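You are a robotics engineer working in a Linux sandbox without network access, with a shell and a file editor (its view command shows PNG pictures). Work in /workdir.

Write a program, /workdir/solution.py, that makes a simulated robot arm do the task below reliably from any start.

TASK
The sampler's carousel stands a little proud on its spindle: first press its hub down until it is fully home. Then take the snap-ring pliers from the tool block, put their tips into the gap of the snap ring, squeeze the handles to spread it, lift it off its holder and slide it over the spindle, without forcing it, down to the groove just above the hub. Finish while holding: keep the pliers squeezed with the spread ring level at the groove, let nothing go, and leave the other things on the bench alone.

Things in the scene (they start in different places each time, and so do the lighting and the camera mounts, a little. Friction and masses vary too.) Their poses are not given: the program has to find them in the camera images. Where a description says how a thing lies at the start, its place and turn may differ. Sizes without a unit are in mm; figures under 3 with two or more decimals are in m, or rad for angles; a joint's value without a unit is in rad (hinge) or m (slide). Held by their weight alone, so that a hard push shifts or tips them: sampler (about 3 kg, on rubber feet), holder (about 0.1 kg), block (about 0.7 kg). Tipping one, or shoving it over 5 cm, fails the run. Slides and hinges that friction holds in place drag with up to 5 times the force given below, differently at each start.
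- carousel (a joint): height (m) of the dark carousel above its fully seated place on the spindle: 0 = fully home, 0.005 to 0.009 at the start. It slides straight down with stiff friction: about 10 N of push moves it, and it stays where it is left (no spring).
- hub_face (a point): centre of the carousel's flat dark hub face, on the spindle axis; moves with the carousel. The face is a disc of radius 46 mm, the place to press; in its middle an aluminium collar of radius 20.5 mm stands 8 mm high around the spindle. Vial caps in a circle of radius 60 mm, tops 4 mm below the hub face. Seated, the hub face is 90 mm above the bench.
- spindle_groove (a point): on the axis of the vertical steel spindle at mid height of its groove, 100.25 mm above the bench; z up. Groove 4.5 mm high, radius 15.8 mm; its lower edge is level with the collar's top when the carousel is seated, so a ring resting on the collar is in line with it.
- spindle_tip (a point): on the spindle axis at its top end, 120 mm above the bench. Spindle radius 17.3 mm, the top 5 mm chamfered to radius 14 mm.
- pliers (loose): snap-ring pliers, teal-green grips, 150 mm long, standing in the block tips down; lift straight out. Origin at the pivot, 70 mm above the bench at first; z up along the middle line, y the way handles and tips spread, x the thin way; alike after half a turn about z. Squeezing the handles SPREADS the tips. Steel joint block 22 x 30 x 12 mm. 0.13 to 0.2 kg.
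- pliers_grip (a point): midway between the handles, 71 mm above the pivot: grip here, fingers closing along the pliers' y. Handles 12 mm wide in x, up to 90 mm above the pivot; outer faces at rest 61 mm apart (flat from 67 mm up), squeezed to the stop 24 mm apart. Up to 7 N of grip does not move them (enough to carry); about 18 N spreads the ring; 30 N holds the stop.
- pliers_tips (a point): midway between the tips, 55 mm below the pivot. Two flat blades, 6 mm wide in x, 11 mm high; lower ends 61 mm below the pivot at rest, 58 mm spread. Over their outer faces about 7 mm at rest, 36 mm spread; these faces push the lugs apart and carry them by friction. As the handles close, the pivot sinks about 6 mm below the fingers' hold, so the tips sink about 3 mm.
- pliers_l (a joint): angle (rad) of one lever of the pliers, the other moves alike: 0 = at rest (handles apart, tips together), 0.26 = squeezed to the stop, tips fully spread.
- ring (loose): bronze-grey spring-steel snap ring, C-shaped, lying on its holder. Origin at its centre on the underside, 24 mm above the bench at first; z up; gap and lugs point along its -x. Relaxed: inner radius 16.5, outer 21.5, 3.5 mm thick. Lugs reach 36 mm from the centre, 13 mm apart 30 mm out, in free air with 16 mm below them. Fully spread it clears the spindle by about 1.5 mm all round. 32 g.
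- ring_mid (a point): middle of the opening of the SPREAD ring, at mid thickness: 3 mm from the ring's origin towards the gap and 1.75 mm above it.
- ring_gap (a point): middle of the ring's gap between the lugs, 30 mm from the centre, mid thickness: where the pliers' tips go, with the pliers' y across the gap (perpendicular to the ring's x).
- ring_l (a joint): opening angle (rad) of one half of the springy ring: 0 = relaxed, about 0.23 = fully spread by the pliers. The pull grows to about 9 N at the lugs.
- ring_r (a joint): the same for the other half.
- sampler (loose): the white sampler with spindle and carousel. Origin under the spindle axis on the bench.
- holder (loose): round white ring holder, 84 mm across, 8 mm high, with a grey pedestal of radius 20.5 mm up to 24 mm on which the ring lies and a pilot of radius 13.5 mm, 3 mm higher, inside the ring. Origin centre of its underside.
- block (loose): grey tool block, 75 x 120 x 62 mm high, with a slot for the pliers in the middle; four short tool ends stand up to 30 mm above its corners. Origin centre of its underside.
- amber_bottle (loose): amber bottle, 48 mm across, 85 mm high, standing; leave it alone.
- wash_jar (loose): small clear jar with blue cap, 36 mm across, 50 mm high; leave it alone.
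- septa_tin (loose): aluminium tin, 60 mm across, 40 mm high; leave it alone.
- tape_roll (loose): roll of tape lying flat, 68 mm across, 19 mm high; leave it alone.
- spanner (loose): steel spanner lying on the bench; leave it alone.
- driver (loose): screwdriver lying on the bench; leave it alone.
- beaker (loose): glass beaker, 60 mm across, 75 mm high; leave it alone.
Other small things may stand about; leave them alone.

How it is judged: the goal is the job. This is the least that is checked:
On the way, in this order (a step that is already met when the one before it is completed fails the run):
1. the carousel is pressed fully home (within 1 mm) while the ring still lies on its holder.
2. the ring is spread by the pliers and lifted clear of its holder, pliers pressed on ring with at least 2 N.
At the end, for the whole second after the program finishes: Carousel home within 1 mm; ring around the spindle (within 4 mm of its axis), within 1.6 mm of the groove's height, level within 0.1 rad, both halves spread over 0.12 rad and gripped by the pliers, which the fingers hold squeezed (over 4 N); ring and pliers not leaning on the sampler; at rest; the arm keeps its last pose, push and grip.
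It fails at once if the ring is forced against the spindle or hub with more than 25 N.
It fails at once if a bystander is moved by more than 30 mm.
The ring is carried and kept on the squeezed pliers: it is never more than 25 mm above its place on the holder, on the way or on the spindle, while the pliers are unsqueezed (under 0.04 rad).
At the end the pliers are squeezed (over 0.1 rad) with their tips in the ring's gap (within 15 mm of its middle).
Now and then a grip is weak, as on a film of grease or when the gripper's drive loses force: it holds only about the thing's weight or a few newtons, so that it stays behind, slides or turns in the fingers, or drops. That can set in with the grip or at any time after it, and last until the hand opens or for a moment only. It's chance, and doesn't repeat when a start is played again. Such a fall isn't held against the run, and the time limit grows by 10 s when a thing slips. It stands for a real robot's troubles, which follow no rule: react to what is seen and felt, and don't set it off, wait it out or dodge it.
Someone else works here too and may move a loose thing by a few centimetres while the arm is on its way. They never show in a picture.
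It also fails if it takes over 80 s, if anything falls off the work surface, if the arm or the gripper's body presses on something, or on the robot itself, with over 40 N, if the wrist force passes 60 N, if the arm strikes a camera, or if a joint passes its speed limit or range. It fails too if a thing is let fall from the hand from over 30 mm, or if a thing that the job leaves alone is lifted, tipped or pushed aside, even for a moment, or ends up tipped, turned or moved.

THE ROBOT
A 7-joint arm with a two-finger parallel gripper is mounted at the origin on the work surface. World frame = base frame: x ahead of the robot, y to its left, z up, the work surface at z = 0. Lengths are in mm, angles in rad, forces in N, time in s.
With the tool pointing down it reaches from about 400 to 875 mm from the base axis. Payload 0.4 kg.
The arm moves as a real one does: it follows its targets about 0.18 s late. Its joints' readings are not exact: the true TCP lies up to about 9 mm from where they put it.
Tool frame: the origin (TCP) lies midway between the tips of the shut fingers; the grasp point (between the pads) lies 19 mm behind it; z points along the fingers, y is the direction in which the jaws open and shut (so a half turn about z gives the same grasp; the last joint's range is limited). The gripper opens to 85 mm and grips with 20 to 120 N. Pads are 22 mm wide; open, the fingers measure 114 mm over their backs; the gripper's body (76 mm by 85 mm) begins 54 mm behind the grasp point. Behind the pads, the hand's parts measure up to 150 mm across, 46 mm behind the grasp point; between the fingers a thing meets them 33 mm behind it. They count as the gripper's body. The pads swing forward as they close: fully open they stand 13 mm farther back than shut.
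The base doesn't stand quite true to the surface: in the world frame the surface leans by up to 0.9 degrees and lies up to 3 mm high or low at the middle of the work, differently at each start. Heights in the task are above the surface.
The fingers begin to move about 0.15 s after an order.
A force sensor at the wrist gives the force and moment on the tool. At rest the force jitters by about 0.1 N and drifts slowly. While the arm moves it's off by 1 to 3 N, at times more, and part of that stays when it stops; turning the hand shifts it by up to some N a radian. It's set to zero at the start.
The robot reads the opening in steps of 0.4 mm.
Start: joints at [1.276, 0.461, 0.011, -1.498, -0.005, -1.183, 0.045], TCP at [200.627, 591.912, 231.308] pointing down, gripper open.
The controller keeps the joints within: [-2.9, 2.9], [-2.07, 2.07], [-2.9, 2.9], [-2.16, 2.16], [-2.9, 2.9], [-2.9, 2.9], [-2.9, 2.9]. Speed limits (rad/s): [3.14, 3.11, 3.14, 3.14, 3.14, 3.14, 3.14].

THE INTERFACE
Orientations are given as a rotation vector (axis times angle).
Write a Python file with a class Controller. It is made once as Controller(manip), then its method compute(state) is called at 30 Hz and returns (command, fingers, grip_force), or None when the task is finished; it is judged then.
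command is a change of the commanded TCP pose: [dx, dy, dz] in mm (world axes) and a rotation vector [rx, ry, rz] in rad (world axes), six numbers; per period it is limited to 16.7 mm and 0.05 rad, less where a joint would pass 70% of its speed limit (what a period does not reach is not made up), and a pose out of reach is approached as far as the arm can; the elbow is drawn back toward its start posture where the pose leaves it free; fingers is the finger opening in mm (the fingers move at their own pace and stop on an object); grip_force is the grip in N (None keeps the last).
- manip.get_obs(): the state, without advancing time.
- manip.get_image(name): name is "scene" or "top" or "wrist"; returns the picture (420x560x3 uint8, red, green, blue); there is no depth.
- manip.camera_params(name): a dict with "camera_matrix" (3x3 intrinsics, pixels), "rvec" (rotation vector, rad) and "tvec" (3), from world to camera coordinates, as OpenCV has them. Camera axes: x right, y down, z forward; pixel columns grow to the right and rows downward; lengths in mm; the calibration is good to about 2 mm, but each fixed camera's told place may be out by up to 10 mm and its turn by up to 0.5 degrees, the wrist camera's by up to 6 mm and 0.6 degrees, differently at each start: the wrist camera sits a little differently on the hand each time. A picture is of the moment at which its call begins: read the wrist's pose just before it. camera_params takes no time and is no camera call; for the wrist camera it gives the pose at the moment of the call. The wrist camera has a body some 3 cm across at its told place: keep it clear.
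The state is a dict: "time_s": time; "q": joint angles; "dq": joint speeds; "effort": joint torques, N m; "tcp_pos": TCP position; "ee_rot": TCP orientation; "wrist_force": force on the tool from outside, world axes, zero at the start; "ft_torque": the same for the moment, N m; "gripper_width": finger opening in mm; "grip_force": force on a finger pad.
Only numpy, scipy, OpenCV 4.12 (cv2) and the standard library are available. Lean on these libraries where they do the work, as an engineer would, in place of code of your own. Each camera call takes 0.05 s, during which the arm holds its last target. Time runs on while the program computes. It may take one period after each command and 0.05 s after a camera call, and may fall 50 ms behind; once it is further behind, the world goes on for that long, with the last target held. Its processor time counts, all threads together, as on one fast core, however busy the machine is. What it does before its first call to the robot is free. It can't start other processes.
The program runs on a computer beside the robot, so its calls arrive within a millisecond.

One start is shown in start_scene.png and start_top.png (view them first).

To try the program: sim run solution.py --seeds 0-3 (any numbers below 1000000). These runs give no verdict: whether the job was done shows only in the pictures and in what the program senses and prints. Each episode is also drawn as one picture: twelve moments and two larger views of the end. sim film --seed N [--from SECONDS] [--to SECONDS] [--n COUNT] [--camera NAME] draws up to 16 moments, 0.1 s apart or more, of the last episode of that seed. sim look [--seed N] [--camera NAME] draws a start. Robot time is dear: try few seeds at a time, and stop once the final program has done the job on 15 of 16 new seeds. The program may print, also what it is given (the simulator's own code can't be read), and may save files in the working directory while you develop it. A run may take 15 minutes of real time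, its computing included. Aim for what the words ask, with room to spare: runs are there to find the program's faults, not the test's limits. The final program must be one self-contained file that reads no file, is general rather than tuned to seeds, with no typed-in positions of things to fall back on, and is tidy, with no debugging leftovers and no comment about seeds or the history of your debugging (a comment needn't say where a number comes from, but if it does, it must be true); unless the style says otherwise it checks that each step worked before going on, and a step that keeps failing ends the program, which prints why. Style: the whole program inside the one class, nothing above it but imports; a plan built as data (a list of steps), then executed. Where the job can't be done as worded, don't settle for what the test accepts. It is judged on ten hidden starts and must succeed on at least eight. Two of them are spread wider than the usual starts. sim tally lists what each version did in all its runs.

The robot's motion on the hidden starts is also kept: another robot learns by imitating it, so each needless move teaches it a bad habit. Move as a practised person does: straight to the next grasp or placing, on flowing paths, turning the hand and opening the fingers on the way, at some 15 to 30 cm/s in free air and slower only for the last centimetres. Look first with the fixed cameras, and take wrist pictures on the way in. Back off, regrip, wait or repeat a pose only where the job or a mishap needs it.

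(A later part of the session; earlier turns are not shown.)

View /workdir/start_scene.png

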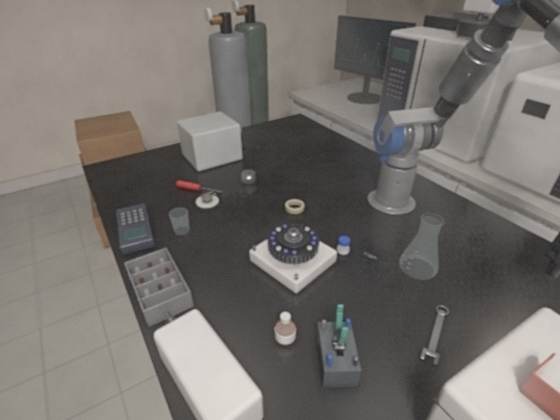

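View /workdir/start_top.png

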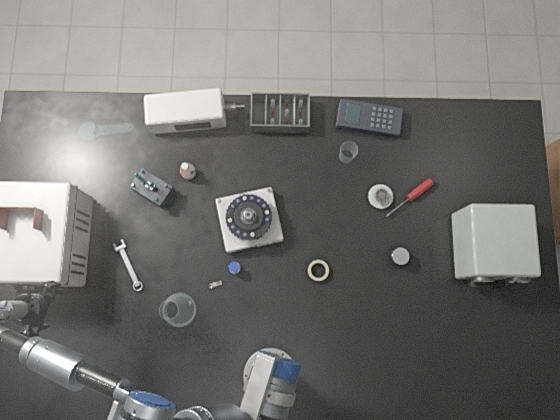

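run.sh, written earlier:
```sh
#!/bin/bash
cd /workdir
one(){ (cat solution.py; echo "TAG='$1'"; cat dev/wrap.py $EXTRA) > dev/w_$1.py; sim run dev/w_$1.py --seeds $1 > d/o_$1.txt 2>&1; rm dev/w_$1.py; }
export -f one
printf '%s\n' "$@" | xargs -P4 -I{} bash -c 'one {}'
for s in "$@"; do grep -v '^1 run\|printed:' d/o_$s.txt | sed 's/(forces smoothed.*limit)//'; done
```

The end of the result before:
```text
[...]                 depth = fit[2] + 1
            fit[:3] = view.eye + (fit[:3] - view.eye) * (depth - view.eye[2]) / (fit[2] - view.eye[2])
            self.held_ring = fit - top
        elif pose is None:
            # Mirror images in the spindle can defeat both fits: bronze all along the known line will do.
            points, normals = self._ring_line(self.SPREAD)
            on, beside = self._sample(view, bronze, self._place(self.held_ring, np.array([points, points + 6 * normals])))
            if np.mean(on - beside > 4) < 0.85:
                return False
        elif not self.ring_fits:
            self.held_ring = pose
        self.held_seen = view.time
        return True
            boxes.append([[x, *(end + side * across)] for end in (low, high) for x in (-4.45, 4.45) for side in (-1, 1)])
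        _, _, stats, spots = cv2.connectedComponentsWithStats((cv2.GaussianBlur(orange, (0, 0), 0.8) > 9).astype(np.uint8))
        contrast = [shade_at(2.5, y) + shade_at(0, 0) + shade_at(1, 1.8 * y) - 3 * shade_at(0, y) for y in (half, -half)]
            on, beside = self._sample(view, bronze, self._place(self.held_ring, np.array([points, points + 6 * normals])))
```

```bash
cd /workdir; python3 - <<'E'
from dev.ed import Ed
e=Ed()
e.f('_ease_up','''
    def _ease_up(self, rise):
        """Come to rest `rise` higher. While a joint's torque still winds up, the height has yet to shift."""
        height = self._hand_pose()[2] + rise
        self.target[2] -= self.LAG * self.velocity[2]
        self.velocity[:] = 0
        errors, torques = deque([rise] * 24, maxlen=24), deque(maxlen=24)
        start = self._now()
        for _ in self._within(10, "the hand did not come to rest"):
            error = height - self._hand_pose()[2]
            errors.append(error)
            torques.append(np.take(self.state["effort"], [1, 3]))
            drift = np.polyfit(np.arange(len(errors)) * self.PERIOD, errors, 1)[0]
            wound = np.all(np.ptp(torques, axis=0) < [3.0, 0.8]) or self._now() - start > 5
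            if wound and abs(drift) < 0.25 and np.abs(errors).max() < 0.45:
                break
            rise += 0.7 * self.dt * np.clip(error, -0.4, 0.4)
            self._set_shrug(rise + 0.6 * (error - np.clip(error, -0.5, 0.5)))
            yield
''')
e.r("max(1.7, -1.0 - left)","max(1.7, -1.5 - left)")
e.r("boxes.append([[x, *(end + side * across)] for end","boxes.append([[x, *(end + side * across)]\n                          for end")
e.r("orange = orange - cv2.blur(orange, (31, 31))","orange = cv2.GaussianBlur(orange, (0, 0), 0.8) - cv2.blur(orange, (31, 31))")
e.r("((cv2.GaussianBlur(orange, (0, 0), 0.8) > 9)","((orange > 9)")
e.r("3 * shade_at(0, y) for y","3 * shade_at(0, y)\n                    for y")
e.r("            on, beside = self._sample(view, bronze, self._place(self.held_ring, np.array([points, points + 6 * normals])))","            probes = self._place(self.held_ring, np.array([points, points + 6 * normals]))\n            on, beside = self._sample(view, bronze, probes)")
e.r("so an error that outlasts the arm's lag is trimmed away.","so an error in x, y or yaw that outlasts the arm's lag is trimmed away.")
e.w()
E
cat > dev/x4.py <<'E'
_W=Controller
class Controller(_W):
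    def __init__(s,m):
        super().__init__(m); s.plan+=[('x',s.x)]
    def x(s):
        s._step='x';Z=[]
        for i in range(40): Z.append(s._hand_pose()[2]); yield
        print('after %.2f %.2f'%(min(Z)-Z[0],max(Z)-Z[0]))
E
S="100 101 102 103 104 105 106 107"; EXTRA=dev/x4.py dev/run.sh $S | grep -v drawn; python3 -W ignore -m dev.touch $S; python3 -m dev.end $S
```

```text
seed 100: ran (27.72 s, 0.11 s of it while the program computed)
  peaks : {'wrist_N': 32.32, 'joint_speed': 0.24}
    after -0.20 0.01
    Done: holding the spread ring at the groove.
seed 101: ran (30.34 s, 0.12 s of it while the program computed)
  peaks : {'wrist_N': 31.0, 'joint_speed': 0.34}
    after 0.00 0.01
    Done: holding the spread ring at the groove.
seed 102: ran (30.05 s, 0.12 s of it while the program computed)
  peaks : {'wrist_N': 36.41, 'joint_speed': 0.22}; upsets: ['sampler was moved 26 mm at 3.3 s']
    after -0.03 0.00
    Done: holding the spread ring at the groove.
seed 103: ran (25.42 s, 0.1 s of it while the program computed)
  peaks : {'wrist_N': 28.68, 'joint_speed': 0.25}; upsets: ['sampler was moved 18 mm at 2.6 s']
    after -0.02 0.00
    Done: holding the spread ring at the groove.
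seed 104: ran (26.52 s, 0.14 s of it while the program computed)
  peaks : {'wrist_N': 29.18, 'joint_speed': 0.42}
    after -0.06 0.13
    Done: holding the spread ring at the groove.
seed 105: ran (27.82 s, 0.16 s of it while the program computed)
  peaks : {'wrist_N': 29.87, 'joint_speed': 0.23}; upsets: ['sampler was moved 29 mm at 3.1 s']
    after -0.02 0.00
    Done: holding the spread ring at the groove.
seed 106: ran (28.97 s, 0.16 s of it while the program computed)
  peaks : {'wrist_N': 32.29, 'joint_speed': 0.24}
    after -0.02 0.00
    Done: holding the spread ring at the groove.
seed 107: ran (27.76 s, 0.16 s of it while the program computed)
  peaks : {'wrist_N': 30.47, 'joint_speed': 0.27}
    after -0.08 0.11
    Done: holding the spread ring at the groove.
100 sync [ 0.56 -0.23  0.28  0.29  0.26  0.42] F(2..-2) [ 0.14  0.07  0.19 -0.01  0.14  0.08  0.37  0.81  0.93] min -1.91 end 0.16 F -0.14
101 sync [ 0.43 -0.31  0.26  0.23  0.21  0.31] F(2..-2) [ 0.09  0.03 -0.01 -0.19 -0.23  0.19  0.42  0.88   nan] min -1.67 end 0.08 F -0.33
102 sync [ 0.04  0.24  0.22  0.23  0.20  0.33] F(2..-2) [-0.17 -0.09  0.02 -0.11 -0.04 -0.14 -0.00  0.19  0.51] min -2.50 end -0.38 F -0.14
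103 sync [-0.46  0.19  0.16  0.24  0.22  0.40] F(2..-2) [ 0.11  0.21  0.30  0.10  0.03 -0.04 -0.07  0.29  0.46] min -2.84 end -0.81 F -0.24
104 sync [ 0.34  0.58  0.29  0.24  0.18  0.36] F(2..-2) [-0.03 -0.05  0.05  0.03 -0.07  0.21  0.49  0.96   nan] min -1.80 end 0.30 F -0.16
105 sync [ 0.16  0.14  0.30  0.24  0.25  0.38] F(2..-2) [-0.01  0.10  0.15  0.17  0.11  0.09  0.36  0.73  1.01] min -2.01 end 0.02 F -0.18
106 sync [ 0.30 -0.45  0.28  0.25  0.23  0.38] F(2..-2) [ 0.09  0.12  0.08  0.03  0.10  0.42  0.49  0.78   nan] min -1.40 end 0.52 F -0.00
107 sync [ 0.86 -0.00  0.26  0.22  0.20  0.35] F(2..-2) [-0.10 -0.16 -0.22 -0.25 -0.14 -0.05 -0.21 -0.07  0.12] min -3.14 end -0.89 F -0.39
100 [ 6.7 10.8 14.9 17.0 24.9] gap err 1.1 sq [ 0.8  0.3] sp err 0.4 ease [ 0.3  0.1] [ 0.0  1.1  1.8  1.8  2.0  2.0  2.1  2.1]
101 [ 6.3 10.5 15.8 17.9 27.5] gap err 0.9 sq [ 0.5  0.3] sp err 0.9 ease [ 0.5  0.1] [ 0.0  0.3  0.6  0.8  1.1  1.3  1.6  2.2  2.4  2.5  2.7  2.8  3.0  3.1  2.9  1.9  1.8  1.8  1.8  1.8]
102 [ 6.3 10.2 15.4 17.6 27.2] gap err 0.5 sq [ 1.6  1.4] sp err 0.5 ease [ 0.4  0.0] [ 0.0  2.1  2.7  2.6  2.7  2.7  2.6  2.6  2.6  2.6  2.5  2.5  2.5  2.4  2.4  2.4  2.4  2.3  2.3  2.2  2.2  2.1]
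103 [ 5.7  9.5 13.2 15.3 22.6] gap err 0.4 sq [ 1.1  0.9] sp err 0.4 ease [ 0.3  0.1] [ 0.0  1.0  1.8  1.9  2.0  2.1  2.1  2.0]
104 [ 6.0  9.8 13.9 16.0 23.7] gap err 0.4 sq [ 0.8  0.9] sp err 0.4 ease [ 0.4  0.1] [ 0.0  1.2  2.0  2.1  2.2  2.1  2.1]
105 [ 6.5 10.3 15.2 17.5 25.0] gap err 1.0 sq [ 1.9  1.2] sp err 0.4 ease [ 0.3  0.0] [ 0.0  0.9  1.8  1.9  2.0  2.1  2.0  2.0]
106 [ 6.3 10.4 15.1 17.3 26.1] gap err 0.1 sq [ 0.4  0.3] sp err 0.7 ease [ 1.1  0.1] [ 0.0  0.5  0.9  1.1  1.3  1.5  1.8  2.4  2.6  2.7  2.9  3.0  3.1  3.2  2.6  2.0  2.1  2.0  1.9  1.9]
107 [ 6.3 10.7 15.2 17.2 24.9] gap err 0.7 sq [ 0.5  0.5] sp err 0.4 ease [ 0.4  0.0] [ 0.0  1.2  2.1  2.2  2.4  2.3  2.2]
```

```bash
cd /workdir; S="108 109 110 111 112 113 114"; (sim run solution.py --seeds 115 > d/plain.txt & EXTRA=dev/x4.py dev/run.sh $S | grep -v drawn; wait); cat d/plain.txt; python3 -W ignore -m dev.touch $S; python3 -W ignore - <<'E'
from dev.u import *
T=[];
for s in range(100,115):
    D=load(s);S=D['shot'];a=S[0][4];b=S[-1][4]
    d=np.dstack([a[...,1],a[...,1],b[...,1]])[90:340,90:480]
    T.append(np.hstack([cv2.resize(S[-3][4][125:255,190:320,::-1],(250,250),interpolation=cv2.INTER_CUBIC),d]))
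    print(s,'%.1f'%[e[3] for e in D['ev'] if e[2]=='_carousel_height'][0],end=' | ')
cv2.imwrite('d/m.png',np.vstack([np.hstack(T[i:i+3]) for i in range(0,15,3)]))
E
```

View /workdir/d/m.png

```text
seed 108: ran (29.81 s, 0.16 s of it while the program computed)
  peaks : {'wrist_N': 32.64, 'joint_speed': 0.41}; upsets: ['sampler was moved 27 mm at 3.0 s']
    after 0.00 0.41
    Done: holding the spread ring at the groove.
seed 109: ran (27.24 s, 0.16 s of it while the program computed)
  peaks : {'wrist_N': 30.82, 'joint_speed': 0.22}
    after 0.00 0.10
    Done: holding the spread ring at the groove.
seed 110: ran (27.46 s, 0.16 s of it while the program computed)
  peaks : {'wrist_N': 31.34, 'joint_speed': 0.29}
    after -0.10 0.10
    Done: holding the spread ring at the groove.
seed 111: ran (28.44 s, 0.14 s of it while the program computed)
  peaks : {'wrist_N': 30.85, 'joint_speed': 0.4}
    after 0.00 0.01
    Done: holding the spread ring at the groove.
seed 112: ran (25.42 s, 0.13 s of it while the program computed)
  peaks : {'wrist_N': 32.71, 'joint_speed': 0.42}
    after -0.07 0.10
    Done: holding the spread ring at the groove.
seed 113: ran (27.1 s, 0.13 s of it while the program computed)
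  peaks : {'wrist_N': 27.2, 'joint_speed': 0.25}
    after -0.02 0.00
    Done: holding the spread ring at the groove.
seed 114: ran (30.04 s, 0.16 s of it while the program computed)
  peaks : {'wrist_N': 33.41, 'joint_speed': 0.24}
    after -0.00 0.01
    Done: holding the spread ring at the groove.
seed 115: ran (25.66 s, 0.16 s of it while the program computed)
  peaks (forces smoothed over 0.04 s; joint_speed as a share of its limit): {'wrist_N': 37.01, 'joint_speed': 0.23}
  printed:
    Done: holding the spread ring at the groove.
seed 115 drawn, picture: /workdir/pics/film_63_115.png
1 run
108 sync [ 0.34  0.13  0.14  0.17  0.61  0.76] F(2..-2) [ 0.02  0.14  0.08  0.12  0.05  0.37  0.26  0.45  0.79] min -2.46 end -0.75 F -0.03
109 sync [ 0.61 -0.27  0.21  0.27  0.24  0.36] F(2..-2) [ 0.14  0.15  0.28  0.34  0.65  1.09   nan   nan   nan] min -0.43 end 1.79 F -0.00
110 sync [ 0.50 -0.31  0.25  0.29  0.09  0.13] F(2..-2) [-0.02 -0.03  0.13  0.13  0.17  0.43  0.82   nan   nan] min -1.12 end 0.88 F 0.03
111 sync [ 0.67 -0.30  0.27  0.30  0.22  0.27] F(2..-2) [-0.17 -0.22  0.01 -0.33 -0.18  0.07  0.20  0.54  0.74] min -1.83 end -0.08 F -0.45
112 sync [-0.42  0.26  0.17  0.19  0.26  0.41] F(2..-2) [ 0.04  0.16  0.14  0.34  0.21  0.51  0.88  1.02   nan] min -1.36 end 0.68 F -0.08
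113 sync [ 0.85  0.12  0.32  0.28  0.27  0.48] F(2..-2) [-0.04 -0.09 -0.06 -0.05  0.14  0.60  0.82   nan   nan] min -1.25 end 0.80 F -0.12
114 sync [ 0.43 -0.20  0.24  0.28  0.16  0.33] F(2..-2) [ 0.04  0.16  0.16  0.10  0.32  0.53  0.78  1.08   nan] min -1.38 end 0.38 F -0.02
100 0.0 | 101 0.0 | 102 -0.2 | 103 -0.3 | 104 0.1 | 105 0.1 | 106 -0.3 | 107 0.0 | 108 -0.1 | 109 -0.4 | 110 -0.2 | 111 0.1 | 112 0.0 | 113 0.2 | 114 -0.2 |
```

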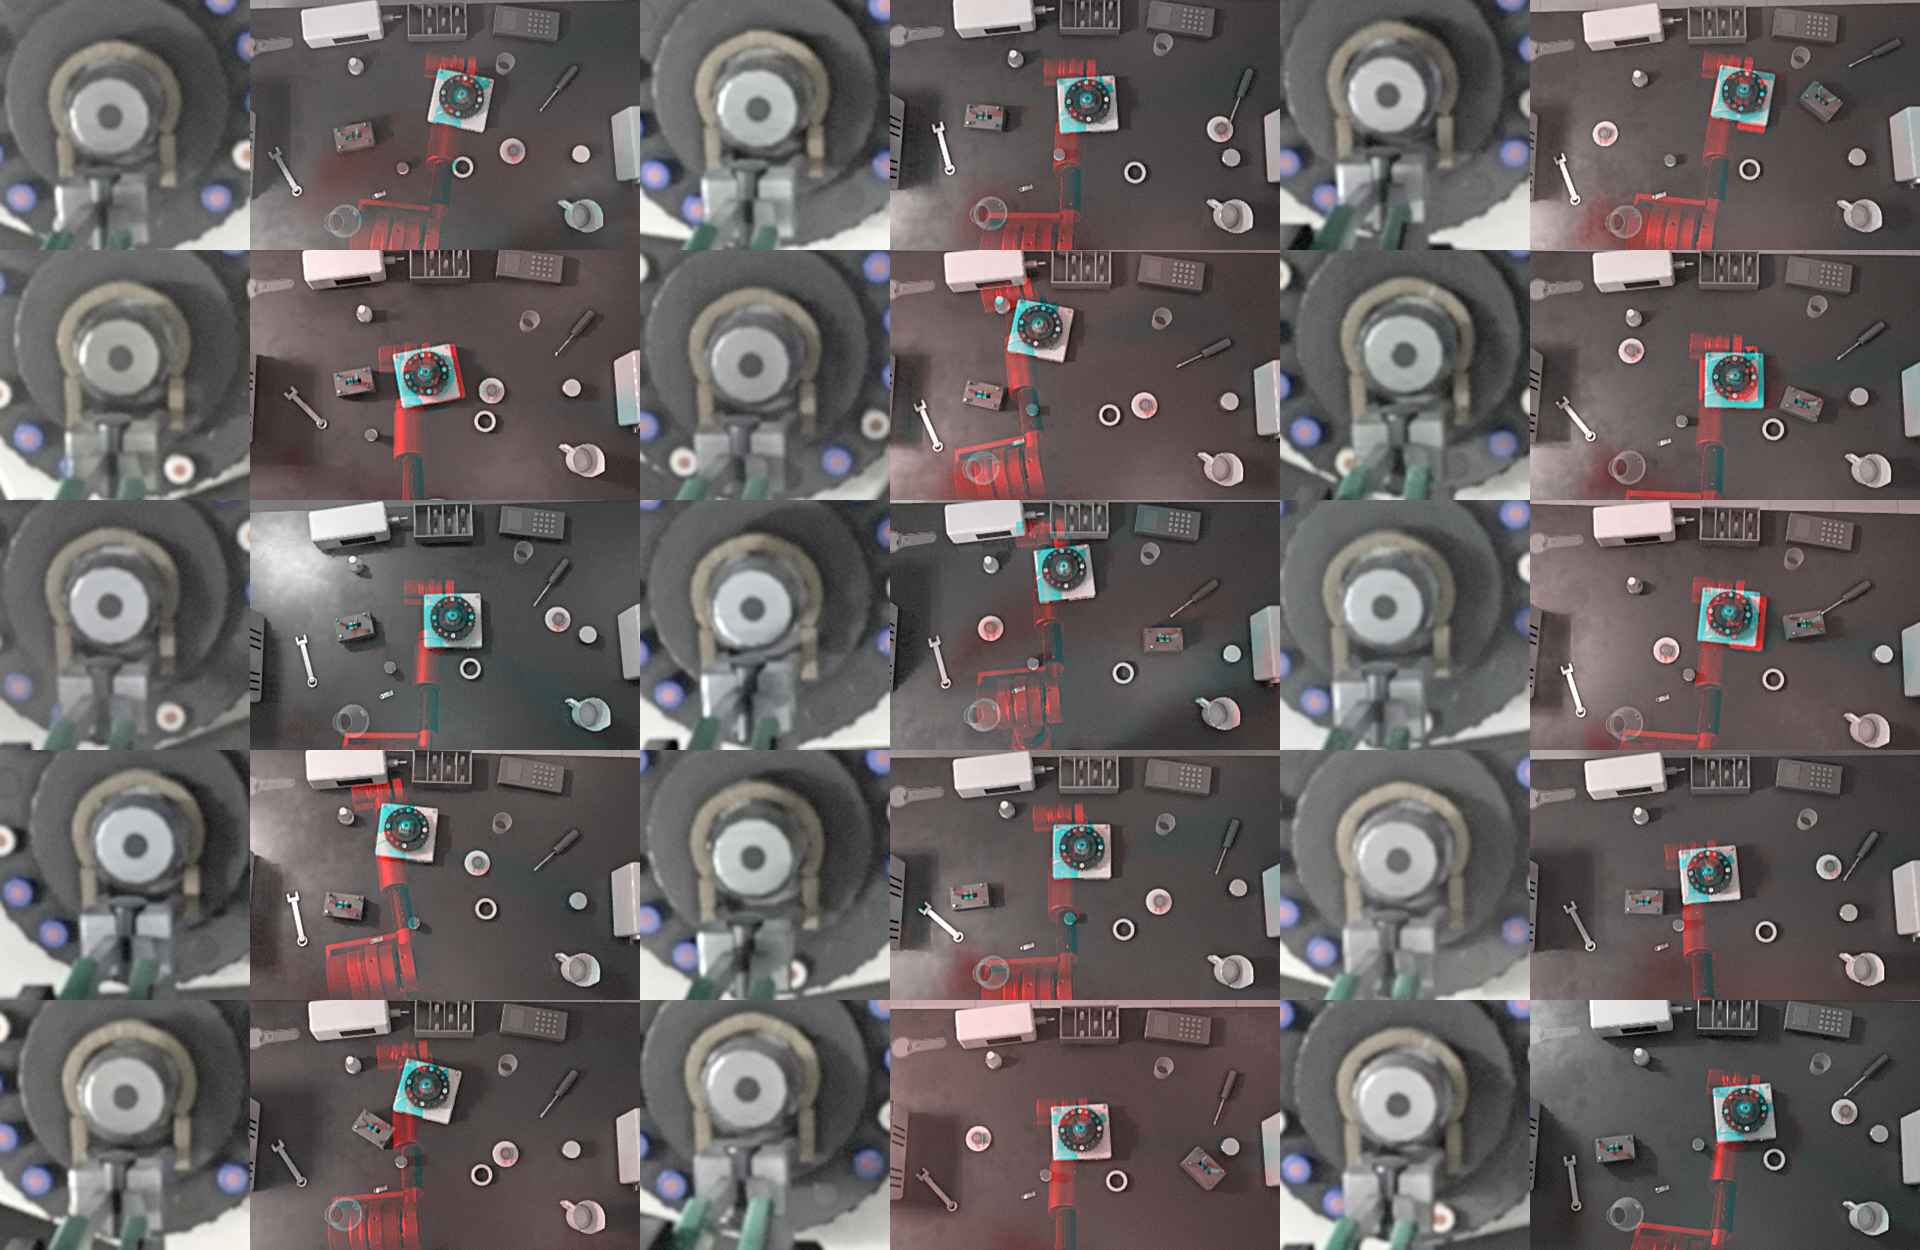

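```bash
cd /workdir; grep -n -i 'dbg\|seed\|TAG\|open(\|pickle' solution.py; grep -n '^[a-z]' solution.py; awk 'length>120' solution.py; wc -l solution.py; sim tally | tail -8 | cut -c1-200
```

View /workdir/pics/film_63_115.png

```text
1:from collections import deque
2:from types import SimpleNamespace
4:import cv2
5:import numpy as np
6:from scipy import ndimage
7:from scipy.optimize import least_squares
8:from scipy.spatial.transform import Rotation
11:class Controller:
898 solution.py
version 60, dev/w_109.py: 1 runs, on seeds 109; peak wrist force 31 N, highest fall 1 mm, largest shift of a thing to be left alone 2 mm
version 61, solution.py as it stands: 1 runs, on seeds 115; peak wrist force 37 N, highest fall 1 mm, largest shift of a thing to be left alone 0 mm
version 62, dev/w_110.py: 1 runs, on seeds 110; peak wrist force 31 N, highest fall 1 mm, largest shift of a thing to be left alone 0 mm
version 63, dev/w_108.py: 1 runs, on seeds 108; peak wrist force 33 N, highest fall 1 mm, largest shift of a thing to be left alone 0 mm
version 64, dev/w_111.py: 1 runs, on seeds 111; peak wrist force 31 N, highest fall 0 mm, largest shift of a thing to be left alone 0 mm
version 65, dev/w_113.py: 1 runs, on seeds 113; peak wrist force 27 N, highest fall 1 mm, largest shift of a thing to be left alone 0 mm
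version 66, dev/w_114.py: 1 runs, on seeds 114; peak wrist force 33 N, highest fall 0 mm, largest shift of a thing to be left alone 0 mm
version 67, dev/w_112.py: 1 runs, on seeds 112; peak wrist force 33 N, highest fall 1 mm, largest shift of a thing to be left alone 0 mm
```

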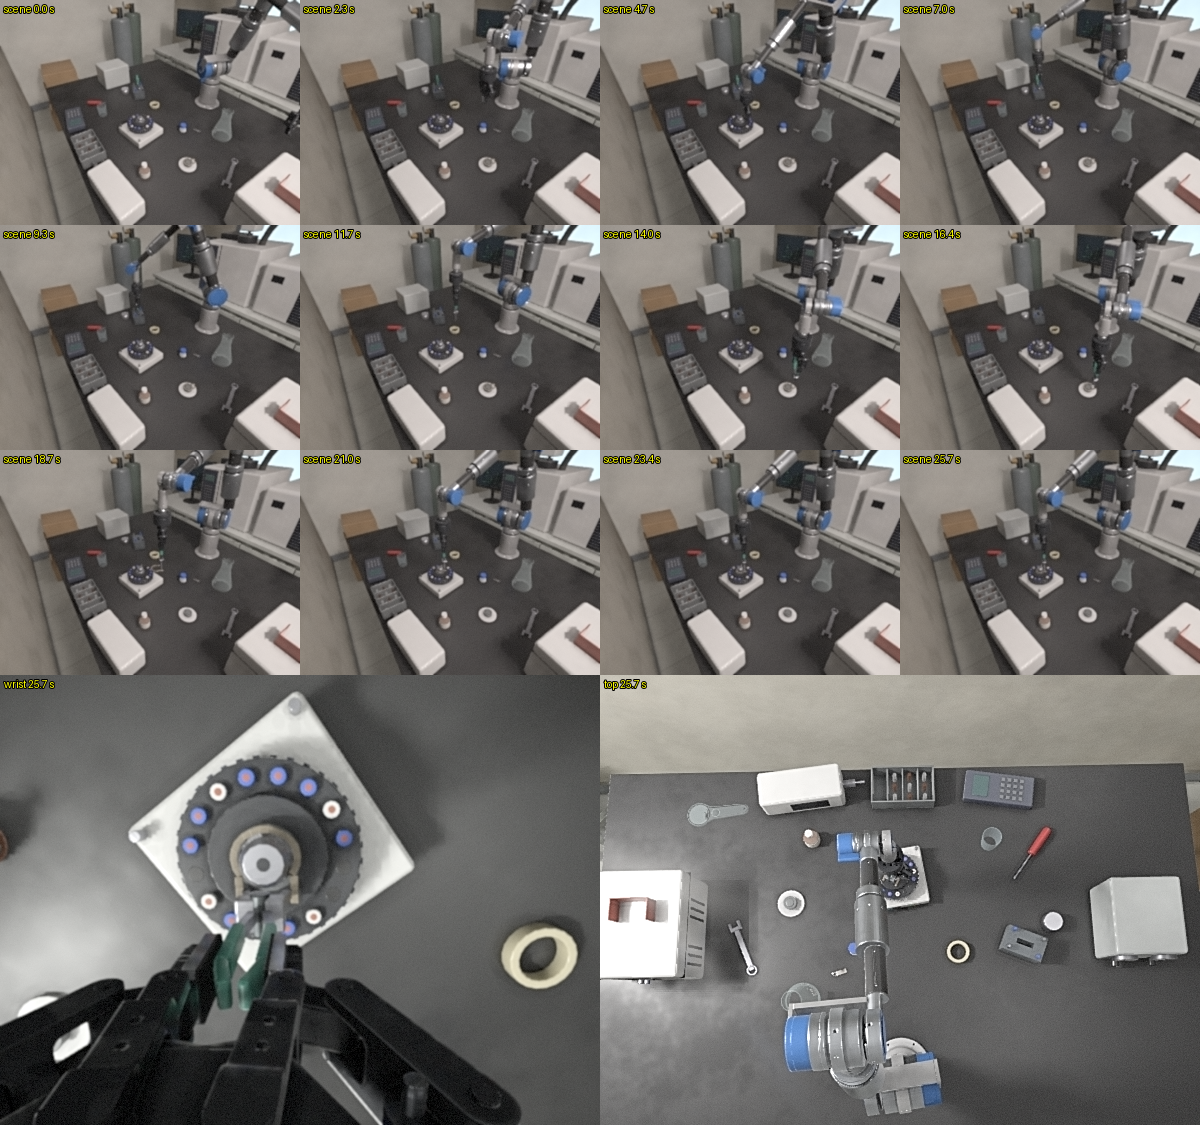

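```bash
cd /workdir; sim tally | grep -v 'alone 0 mm' | cut -c1-220; echo; sim tally | grep -v 'fall [012] mm' | cut -c1-220; sim tally | tail -16 | grep -o 'seeds.*' | cut -c1-130; python3 -W ignore - <<'E'
from dev.u import *
D=load(109);S=D['shot']
o=[cv2.resize(np.dstack([a[4][...,1],a[4][...,1],b[4][...,1]]),None,fx=1.7,fy=1.7,interpolation=cv2.INTER_CUBIC) for a,b in((S[0],S[-1]),(S[1],S[-2]))]
cv2.imwrite('d/m.png',np.hstack(o))
for n in('press hub','take pliers','enter gap','lift ring','fit ring'):
    F=np.array([l[1]['wrist_force'] for l in D['log'] if l[0]==n]);print(n,abs(F).max(0))
E
```

View /workdir/d/m.png

```text
versions 1-55: 58 runs
version 60, dev/w_109.py: 1 runs, on seeds 109; peak wrist force 31 N, highest fall 1 mm, largest shift of a thing to be left alone 2 mm

versions 1-55: 58 runs
seeds 104; peak wrist force 29 N, highest fall 1 mm, largest shift of a thing to be left alone 0 mm
seeds 106; peak wrist force 32 N, highest fall 0 mm, largest shift of a thing to be left alone 0 mm
seeds 107; peak wrist force 30 N, highest fall 1 mm, largest shift of a thing to be left alone 0 mm
seeds 105; peak wrist force 30 N, highest fall 0 mm, largest shift of a thing to be left alone 0 mm
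seeds 109; peak wrist force 31 N, highest fall 1 mm, largest shift of a thing to be left alone 2 mm
seeds 115; peak wrist force 37 N, highest fall 1 mm, largest shift of a thing to be left alone 0 mm
seeds 110; peak wrist force 31 N, highest fall 1 mm, largest shift of a thing to be left alone 0 mm
seeds 108; peak wrist force 33 N, highest fall 1 mm, largest shift of a thing to be left alone 0 mm
seeds 111; peak wrist force 31 N, highest fall 0 mm, largest shift of a thing to be left alone 0 mm
seeds 113; peak wrist force 27 N, highest fall 1 mm, largest shift of a thing to be left alone 0 mm
seeds 114; peak wrist force 33 N, highest fall 0 mm, largest shift of a thing to be left alone 0 mm
seeds 112; peak wrist force 33 N, highest fall 1 mm, largest shift of a thing to be left alone 0 mm
press hub [ 9.67  3.49 30.36]
take pliers [ 2.89  2.72 17.22]
enter gap [1.7  2.95 3.27]
lift ring [1.25 0.54 2.75]
fit ring [2.03 2.11 4.92]
```

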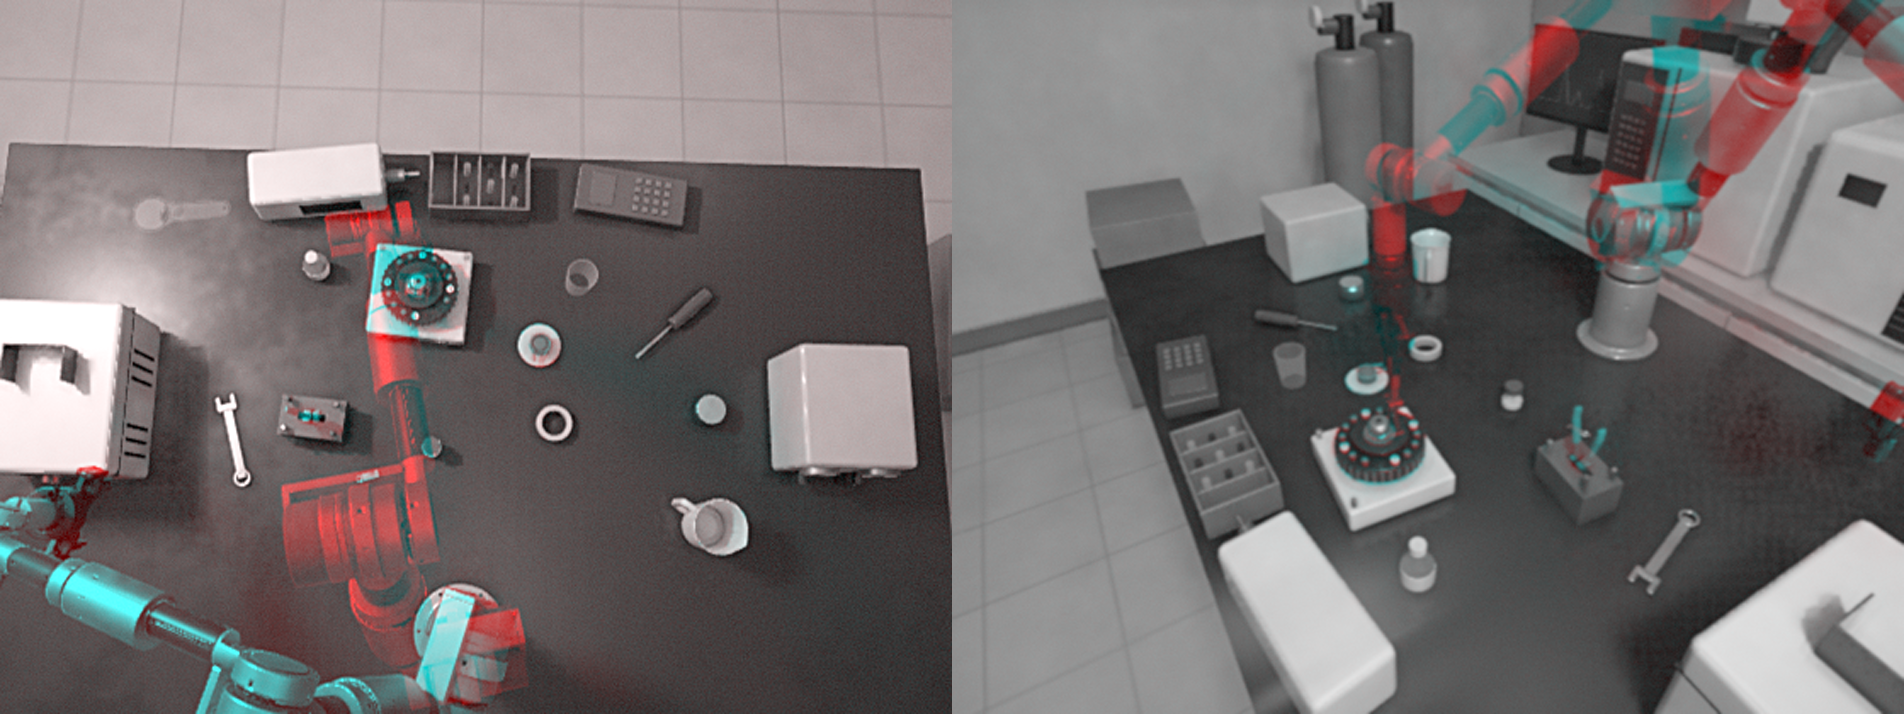

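```bash
cd /workdir; python3 -W ignore - <<'E'
from dev.u import *
D=load(109);S=D['shot']
def sh(a,b,u,v,h):
    u,v=int(u/1.7),int(v/1.7);f=lambda im:cv2.GaussianBlur(im.mean(2).astype('f4'),(0,0),.7)[v-h:v+h,u-h:u+h]
    try: return cv2.findTransformECC(f(a),f(b),np.eye(2,3,dtype='f4'),cv2.MOTION_TRANSLATION)[1][:,2]
    except Exception: return None
P=np.array([l[1]['tcp_pos'] for l in D['log']]);held=np.array([l[0] not in('survey','press hub','take pliers') for l in D['log']]);low=P[:,2]-115*held
for n,t,s in(('bottle',(316,265),(1418,565)),('spanner',(234,440),(1662,550)),('block',(313,418),(1577,490)),('beaker',(581,277),(1290,365)),('driver',(680,318),(1290,320)),('tape',(554,423),(1426,348)),('tin',(711,410),(1352,288)),('jug',(725,522),(1431,255)),('jar',(432,447),(1512,395)),('holder',(540,344),(1367,379))):
    w=px(S[0][3],t[0]/1.7,t[1]/1.7,20);d=np.hypot(*(P-w).T[:2])
    print(n,sh(S[0][4],S[-1][4],*t,20),sh(S[1][4],S[-2][4],s[0]-952,s[1],20),'nearest %.0f'%d.min(),'lowest within 90mm',low[d<90].min().round() if (d<90).any() else None)
for s in range(104,115):
    D=load(s);c,view=ctl(D);E=[e for e in D['ev'] if e[2]=='_see_held_ring'];b=E[0][5]['ring'].pose[:3]-[0,0,17.75];i=E[0][1]
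    print(s,(c._fit_rim(view(i+1),b)-c._fit_rim(view(i-4),b))[:2],end=' ')
E
```

```text
bottle [-0.16  0.25] [0.02 0.03] nearest 195 lowest within 90mm None
spanner [0.02 0.06] [-0.01 -0.04] nearest 11 lowest within 90mm 250.0
block [ 0.35 -0.12] [ 0.19 -0.26] nearest 8 lowest within 90mm 55.0
beaker [0.02 0.  ] [-0.03 -0.02] nearest 200 lowest within 90mm None
driver [-0.02  0.02] [-0.08 -0.02] nearest 323 lowest within 90mm None
tape [-0.    0.03] [0.57 0.  ] nearest 138 lowest within 90mm None
tin [0.29 0.04] [-0.71 -0.1 ] nearest 380 lowest within 90mm None
jug [-0.13  0.04] [1.16 0.34] nearest 496 lowest within 90mm None
jar None [0.   0.01] nearest 117 lowest within 90mm None
holder [0.17 0.55] [ 0.14 -0.1 ] nearest 39 lowest within 90mm 13.0
104 [0.12 0.04] 105 [-0.04 -0.09] 106 [0.28 0.12] 107 [ 0.08 -0.1 ] 108 [ 0.02 -0.1 ] 109 [-1.3   0.12] 110 [0.14 0.1 ] 111 [0.28 0.21] 112 [0.04 0.07] 113 [ 0.02 -0.24] 114 [0.32 0.15]
```

```bash
cd /workdir; python3 -W ignore - <<'E'
from dev.u import *
np.set_printoptions(formatter={'float':lambda x:'%4.1f'%x},linewidth=250)
for s in range(100,115):
    D=load(s);L=[l[1] for l in D['log'] if l[0]=='lift ring']
    T=np.array([l['tcp_pos']+Rot.from_rotvec(l['ee_rot']).apply([0,0,105]) for l in L]);R=(Rot.from_rotvec(L[0]['ee_rot'])*Rot.from_euler('x',np.pi)).as_matrix();T=(T-T[0])@R
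    print(s,'tip x',T[::4,0])
    if s==109: print('    w    ',np.array([l['gripper_width'] for l in L[::4]]));print('    z    ',T[::4,2])
D=load(109)
for t,i,n,o,_,S in D['ev']:
    if n=='_see_ring' and S['ring'].seen>0: print('%.2f'%t,i,S['ring'].pose,D['shot'][i][2]['tcp_pos']);k=i
open('/tmp/i','w').write(' '.join(str(k+j) for j in(-3,-1,0,1,2,5)))
E
python3 -m dev.sh 109 65 $(cat /tmp/i)
```

View /workdir/d/m.png

```text
100 tip x [ 0.0 -0.4 -0.9 -0.4 -0.2 -0.2 -0.2 -0.2 -0.2 -0.2 -0.2 -0.2 -0.1 -0.2 -1.5]
101 tip x [ 0.0 -0.2 -0.4  0.1  0.1  0.1  0.1  0.0  0.0 -0.0 -0.0 -0.0 -0.0 -0.1 -0.2 -1.0]
102 tip x [ 0.0 -0.8 -1.4 -0.5  0.0  0.2  0.3  0.3  0.4  0.4  0.4  0.4  0.4  0.4  0.2  0.2]
103 tip x [ 0.0 -0.1 -0.9 -0.9 -1.2 -0.7 -0.2 -0.0  0.0  0.0  0.0  0.0 -0.0 -0.1 -0.4 -0.1]
104 tip x [ 0.0 -0.0 -0.1 -0.3 -0.3 -0.3 -0.2 -0.1  0.0  0.0  0.0 -0.0 -0.0 -0.0 -0.3 -0.3]
105 tip x [ 0.0 -0.3 -1.9 -2.7 -1.6 -0.5 -0.2 -0.1 -0.1 -0.1 -0.1 -0.1 -0.1 -0.1 -0.2 -0.3 -0.4]
106 tip x [ 0.0 -0.1  0.1  0.4  0.5  0.5  0.4  0.3  0.3  0.2  0.2  0.2  0.1  0.0 -0.4 -1.8]
107 tip x [ 0.0  0.4  0.3  0.2  0.4  0.5  0.5  0.5  0.5  0.5  0.5  0.5  0.4 -0.2 -0.4]
108 tip x [ 0.0 -0.4 -1.9 -1.3 -0.5 -0.1  0.0  0.1  0.1  0.1  0.0 -0.1 -0.0  0.0 -0.0 -0.3 -0.1]
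109 tip x [ 0.0 -0.1 -0.4  0.6  0.7  0.5  0.4  0.2  0.2  0.1  0.1  0.0 -0.0 -0.2 -1.3]
    w     [58.7 58.7 58.7 57.5 49.5 45.5 45.5 44.3 42.3 39.9 36.7 31.9 24.3 21.5 21.5]
    z     [ 0.0 -1.0  0.4  2.4  3.3  3.8  4.3  4.7  5.2  5.7  6.3  6.9  7.4  8.0 10.3]
110 tip x [ 0.0 -0.1 -0.6  0.0  0.3  0.4  0.5  0.5  0.6  0.7  0.7  0.5  0.2 -0.2 -2.0]
111 tip x [ 0.0 -0.2 -0.1  0.2  0.2  0.2  0.2  0.1  0.1  0.1  0.1  0.0  0.0 -0.0 -0.3 -1.2]
112 tip x [ 0.0 -0.1 -0.6 -0.4 -0.9 -0.4 -0.2 -0.0  0.0  0.1  0.0 -0.0 -0.0 -0.1 -0.4 -0.2]
113 tip x [ 0.0  0.4  0.1 -0.0 -0.0  0.2  0.2  0.3  0.3  0.3  0.3  0.4  0.1 -0.7]
114 tip x [ 0.0 -0.1 -0.3  0.2  0.3  0.3  0.3  0.2  0.1  0.1  0.1  0.1  0.1 -0.0 -0.2 -1.4]
11.24 43 [541.6 -143.4 31.9 -0.1] [445.1 78.3 275.1]
11.46 44 [541.8 -143.9 29.6 -0.1] [461.0 24.5 275.4]
11.68 45 [542.2 -143.7 27.6 -0.1] [478.3 -28.3 269.5]
11.89 46 [542.3 -143.4 26.2 -0.2] [494.8 -77.5 240.3]
12.11 47 [542.6 -143.0 25.1 -0.2] [507.2 -120.2 199.9]
12.32 48 [542.8 -142.8 24.5 -0.2] [515.8 -134.6 170.8]
12.54 49 [542.8 -142.6 24.1 -0.2] [515.8 -135.2 153.0]
12.76 50 [542.9 -142.5 23.9 -0.2] [515.6 -134.7 146.9]
12.97 51 [542.8 -142.4 23.8 -0.1] [515.5 -135.2 144.2]
13.19 52 [542.9 -142.4 23.6 -0.2] [515.2 -135.3 139.8]
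13.41 53 [542.9 -142.4 23.7 -0.2] [514.9 -135.5 136.3]
13.96 54 [542.9 -142.2 23.7 -0.2] [514.8 -135.7 129.0]
```

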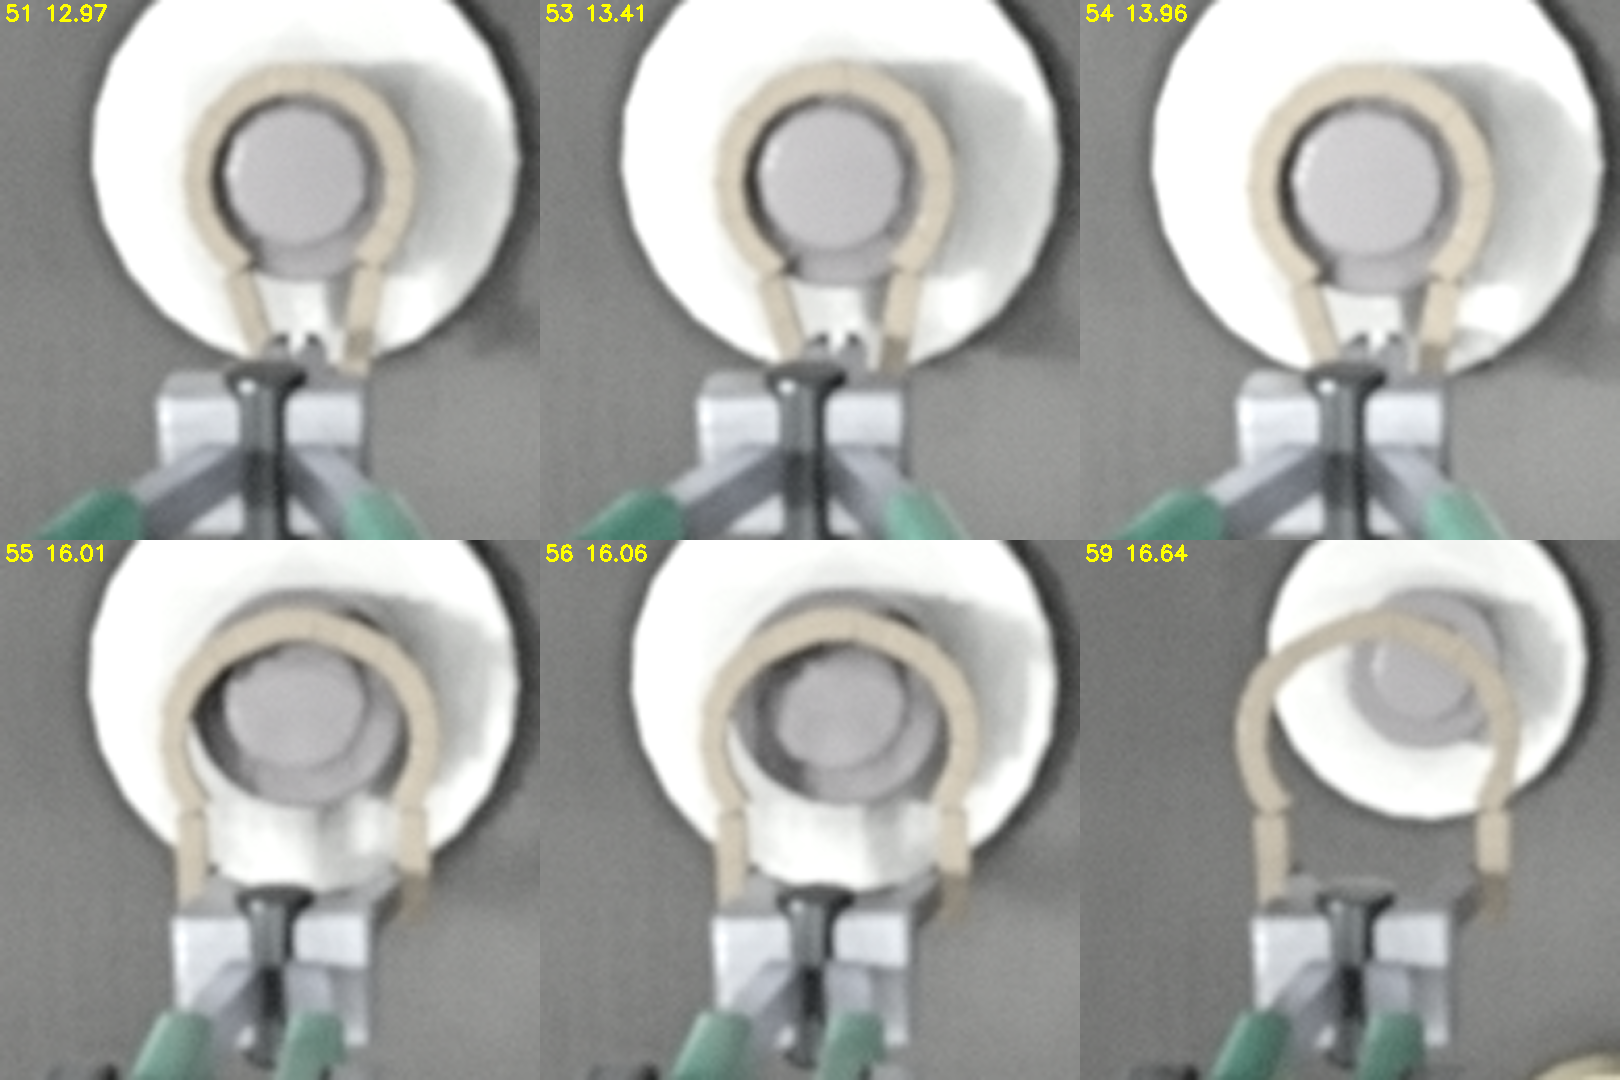

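```bash
cd /workdir && python3 -c "import ast;t=ast.parse(open('solution.py').read());print([type(n).__name__ for n in t.body])"; wc -l solution.py; sim tally | tail -30
```

```text
['ImportFrom', 'ImportFrom', 'Import', 'Import', 'ImportFrom', 'ImportFrom', 'ImportFrom', 'ClassDef']
898 solution.py
versions 1-55: 58 runs
version 56, dev/w_104.py: 1 runs, on seeds 104; peak wrist force 29 N, highest fall 1 mm, largest shift of a thing to be left alone 0 mm
version 57, dev/w_106.py: 1 runs, on seeds 106; peak wrist force 32 N, highest fall 0 mm, largest shift of a thing to be left alone 0 mm
version 58, dev/w_107.py: 1 runs, on seeds 107; peak wrist force 30 N, highest fall 1 mm, largest shift of a thing to be left alone 0 mm
version 59, dev/w_105.py: 1 runs, on seeds 105; peak wrist force 30 N, highest fall 0 mm, largest shift of a thing to be left alone 0 mm
version 60, dev/w_109.py: 1 runs, on seeds 109; peak wrist force 31 N, highest fall 1 mm, largest shift of a thing to be left alone 2 mm
version 61, solution.py as it stands: 1 runs, on seeds 115; peak wrist force 37 N, highest fall 1 mm, largest shift of a thing to be left alone 0 mm
version 62, dev/w_110.py: 1 runs, on seeds 110; peak wrist force 31 N, highest fall 1 mm, largest shift of a thing to be left alone 0 mm
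version 63, dev/w_108.py: 1 runs, on seeds 108; peak wrist force 33 N, highest fall 1 mm, largest shift of a thing to be left alone 0 mm
version 64, dev/w_111.py: 1 runs, on seeds 111; peak wrist force 31 N, highest fall 0 mm, largest shift of a thing to be left alone 0 mm
version 65, dev/w_113.py: 1 runs, on seeds 113; peak wrist force 27 N, highest fall 1 mm, largest shift of a thing to be left alone 0 mm
version 66, dev/w_114.py: 1 runs, on seeds 114; peak wrist force 33 N, highest fall 0 mm, largest shift of a thing to be left alone 0 mm
version 67, dev/w_112.py: 1 runs, on seeds 112; peak wrist force 33 N, highest fall 1 mm, largest shift of a thing to be left alone 0 mm
```

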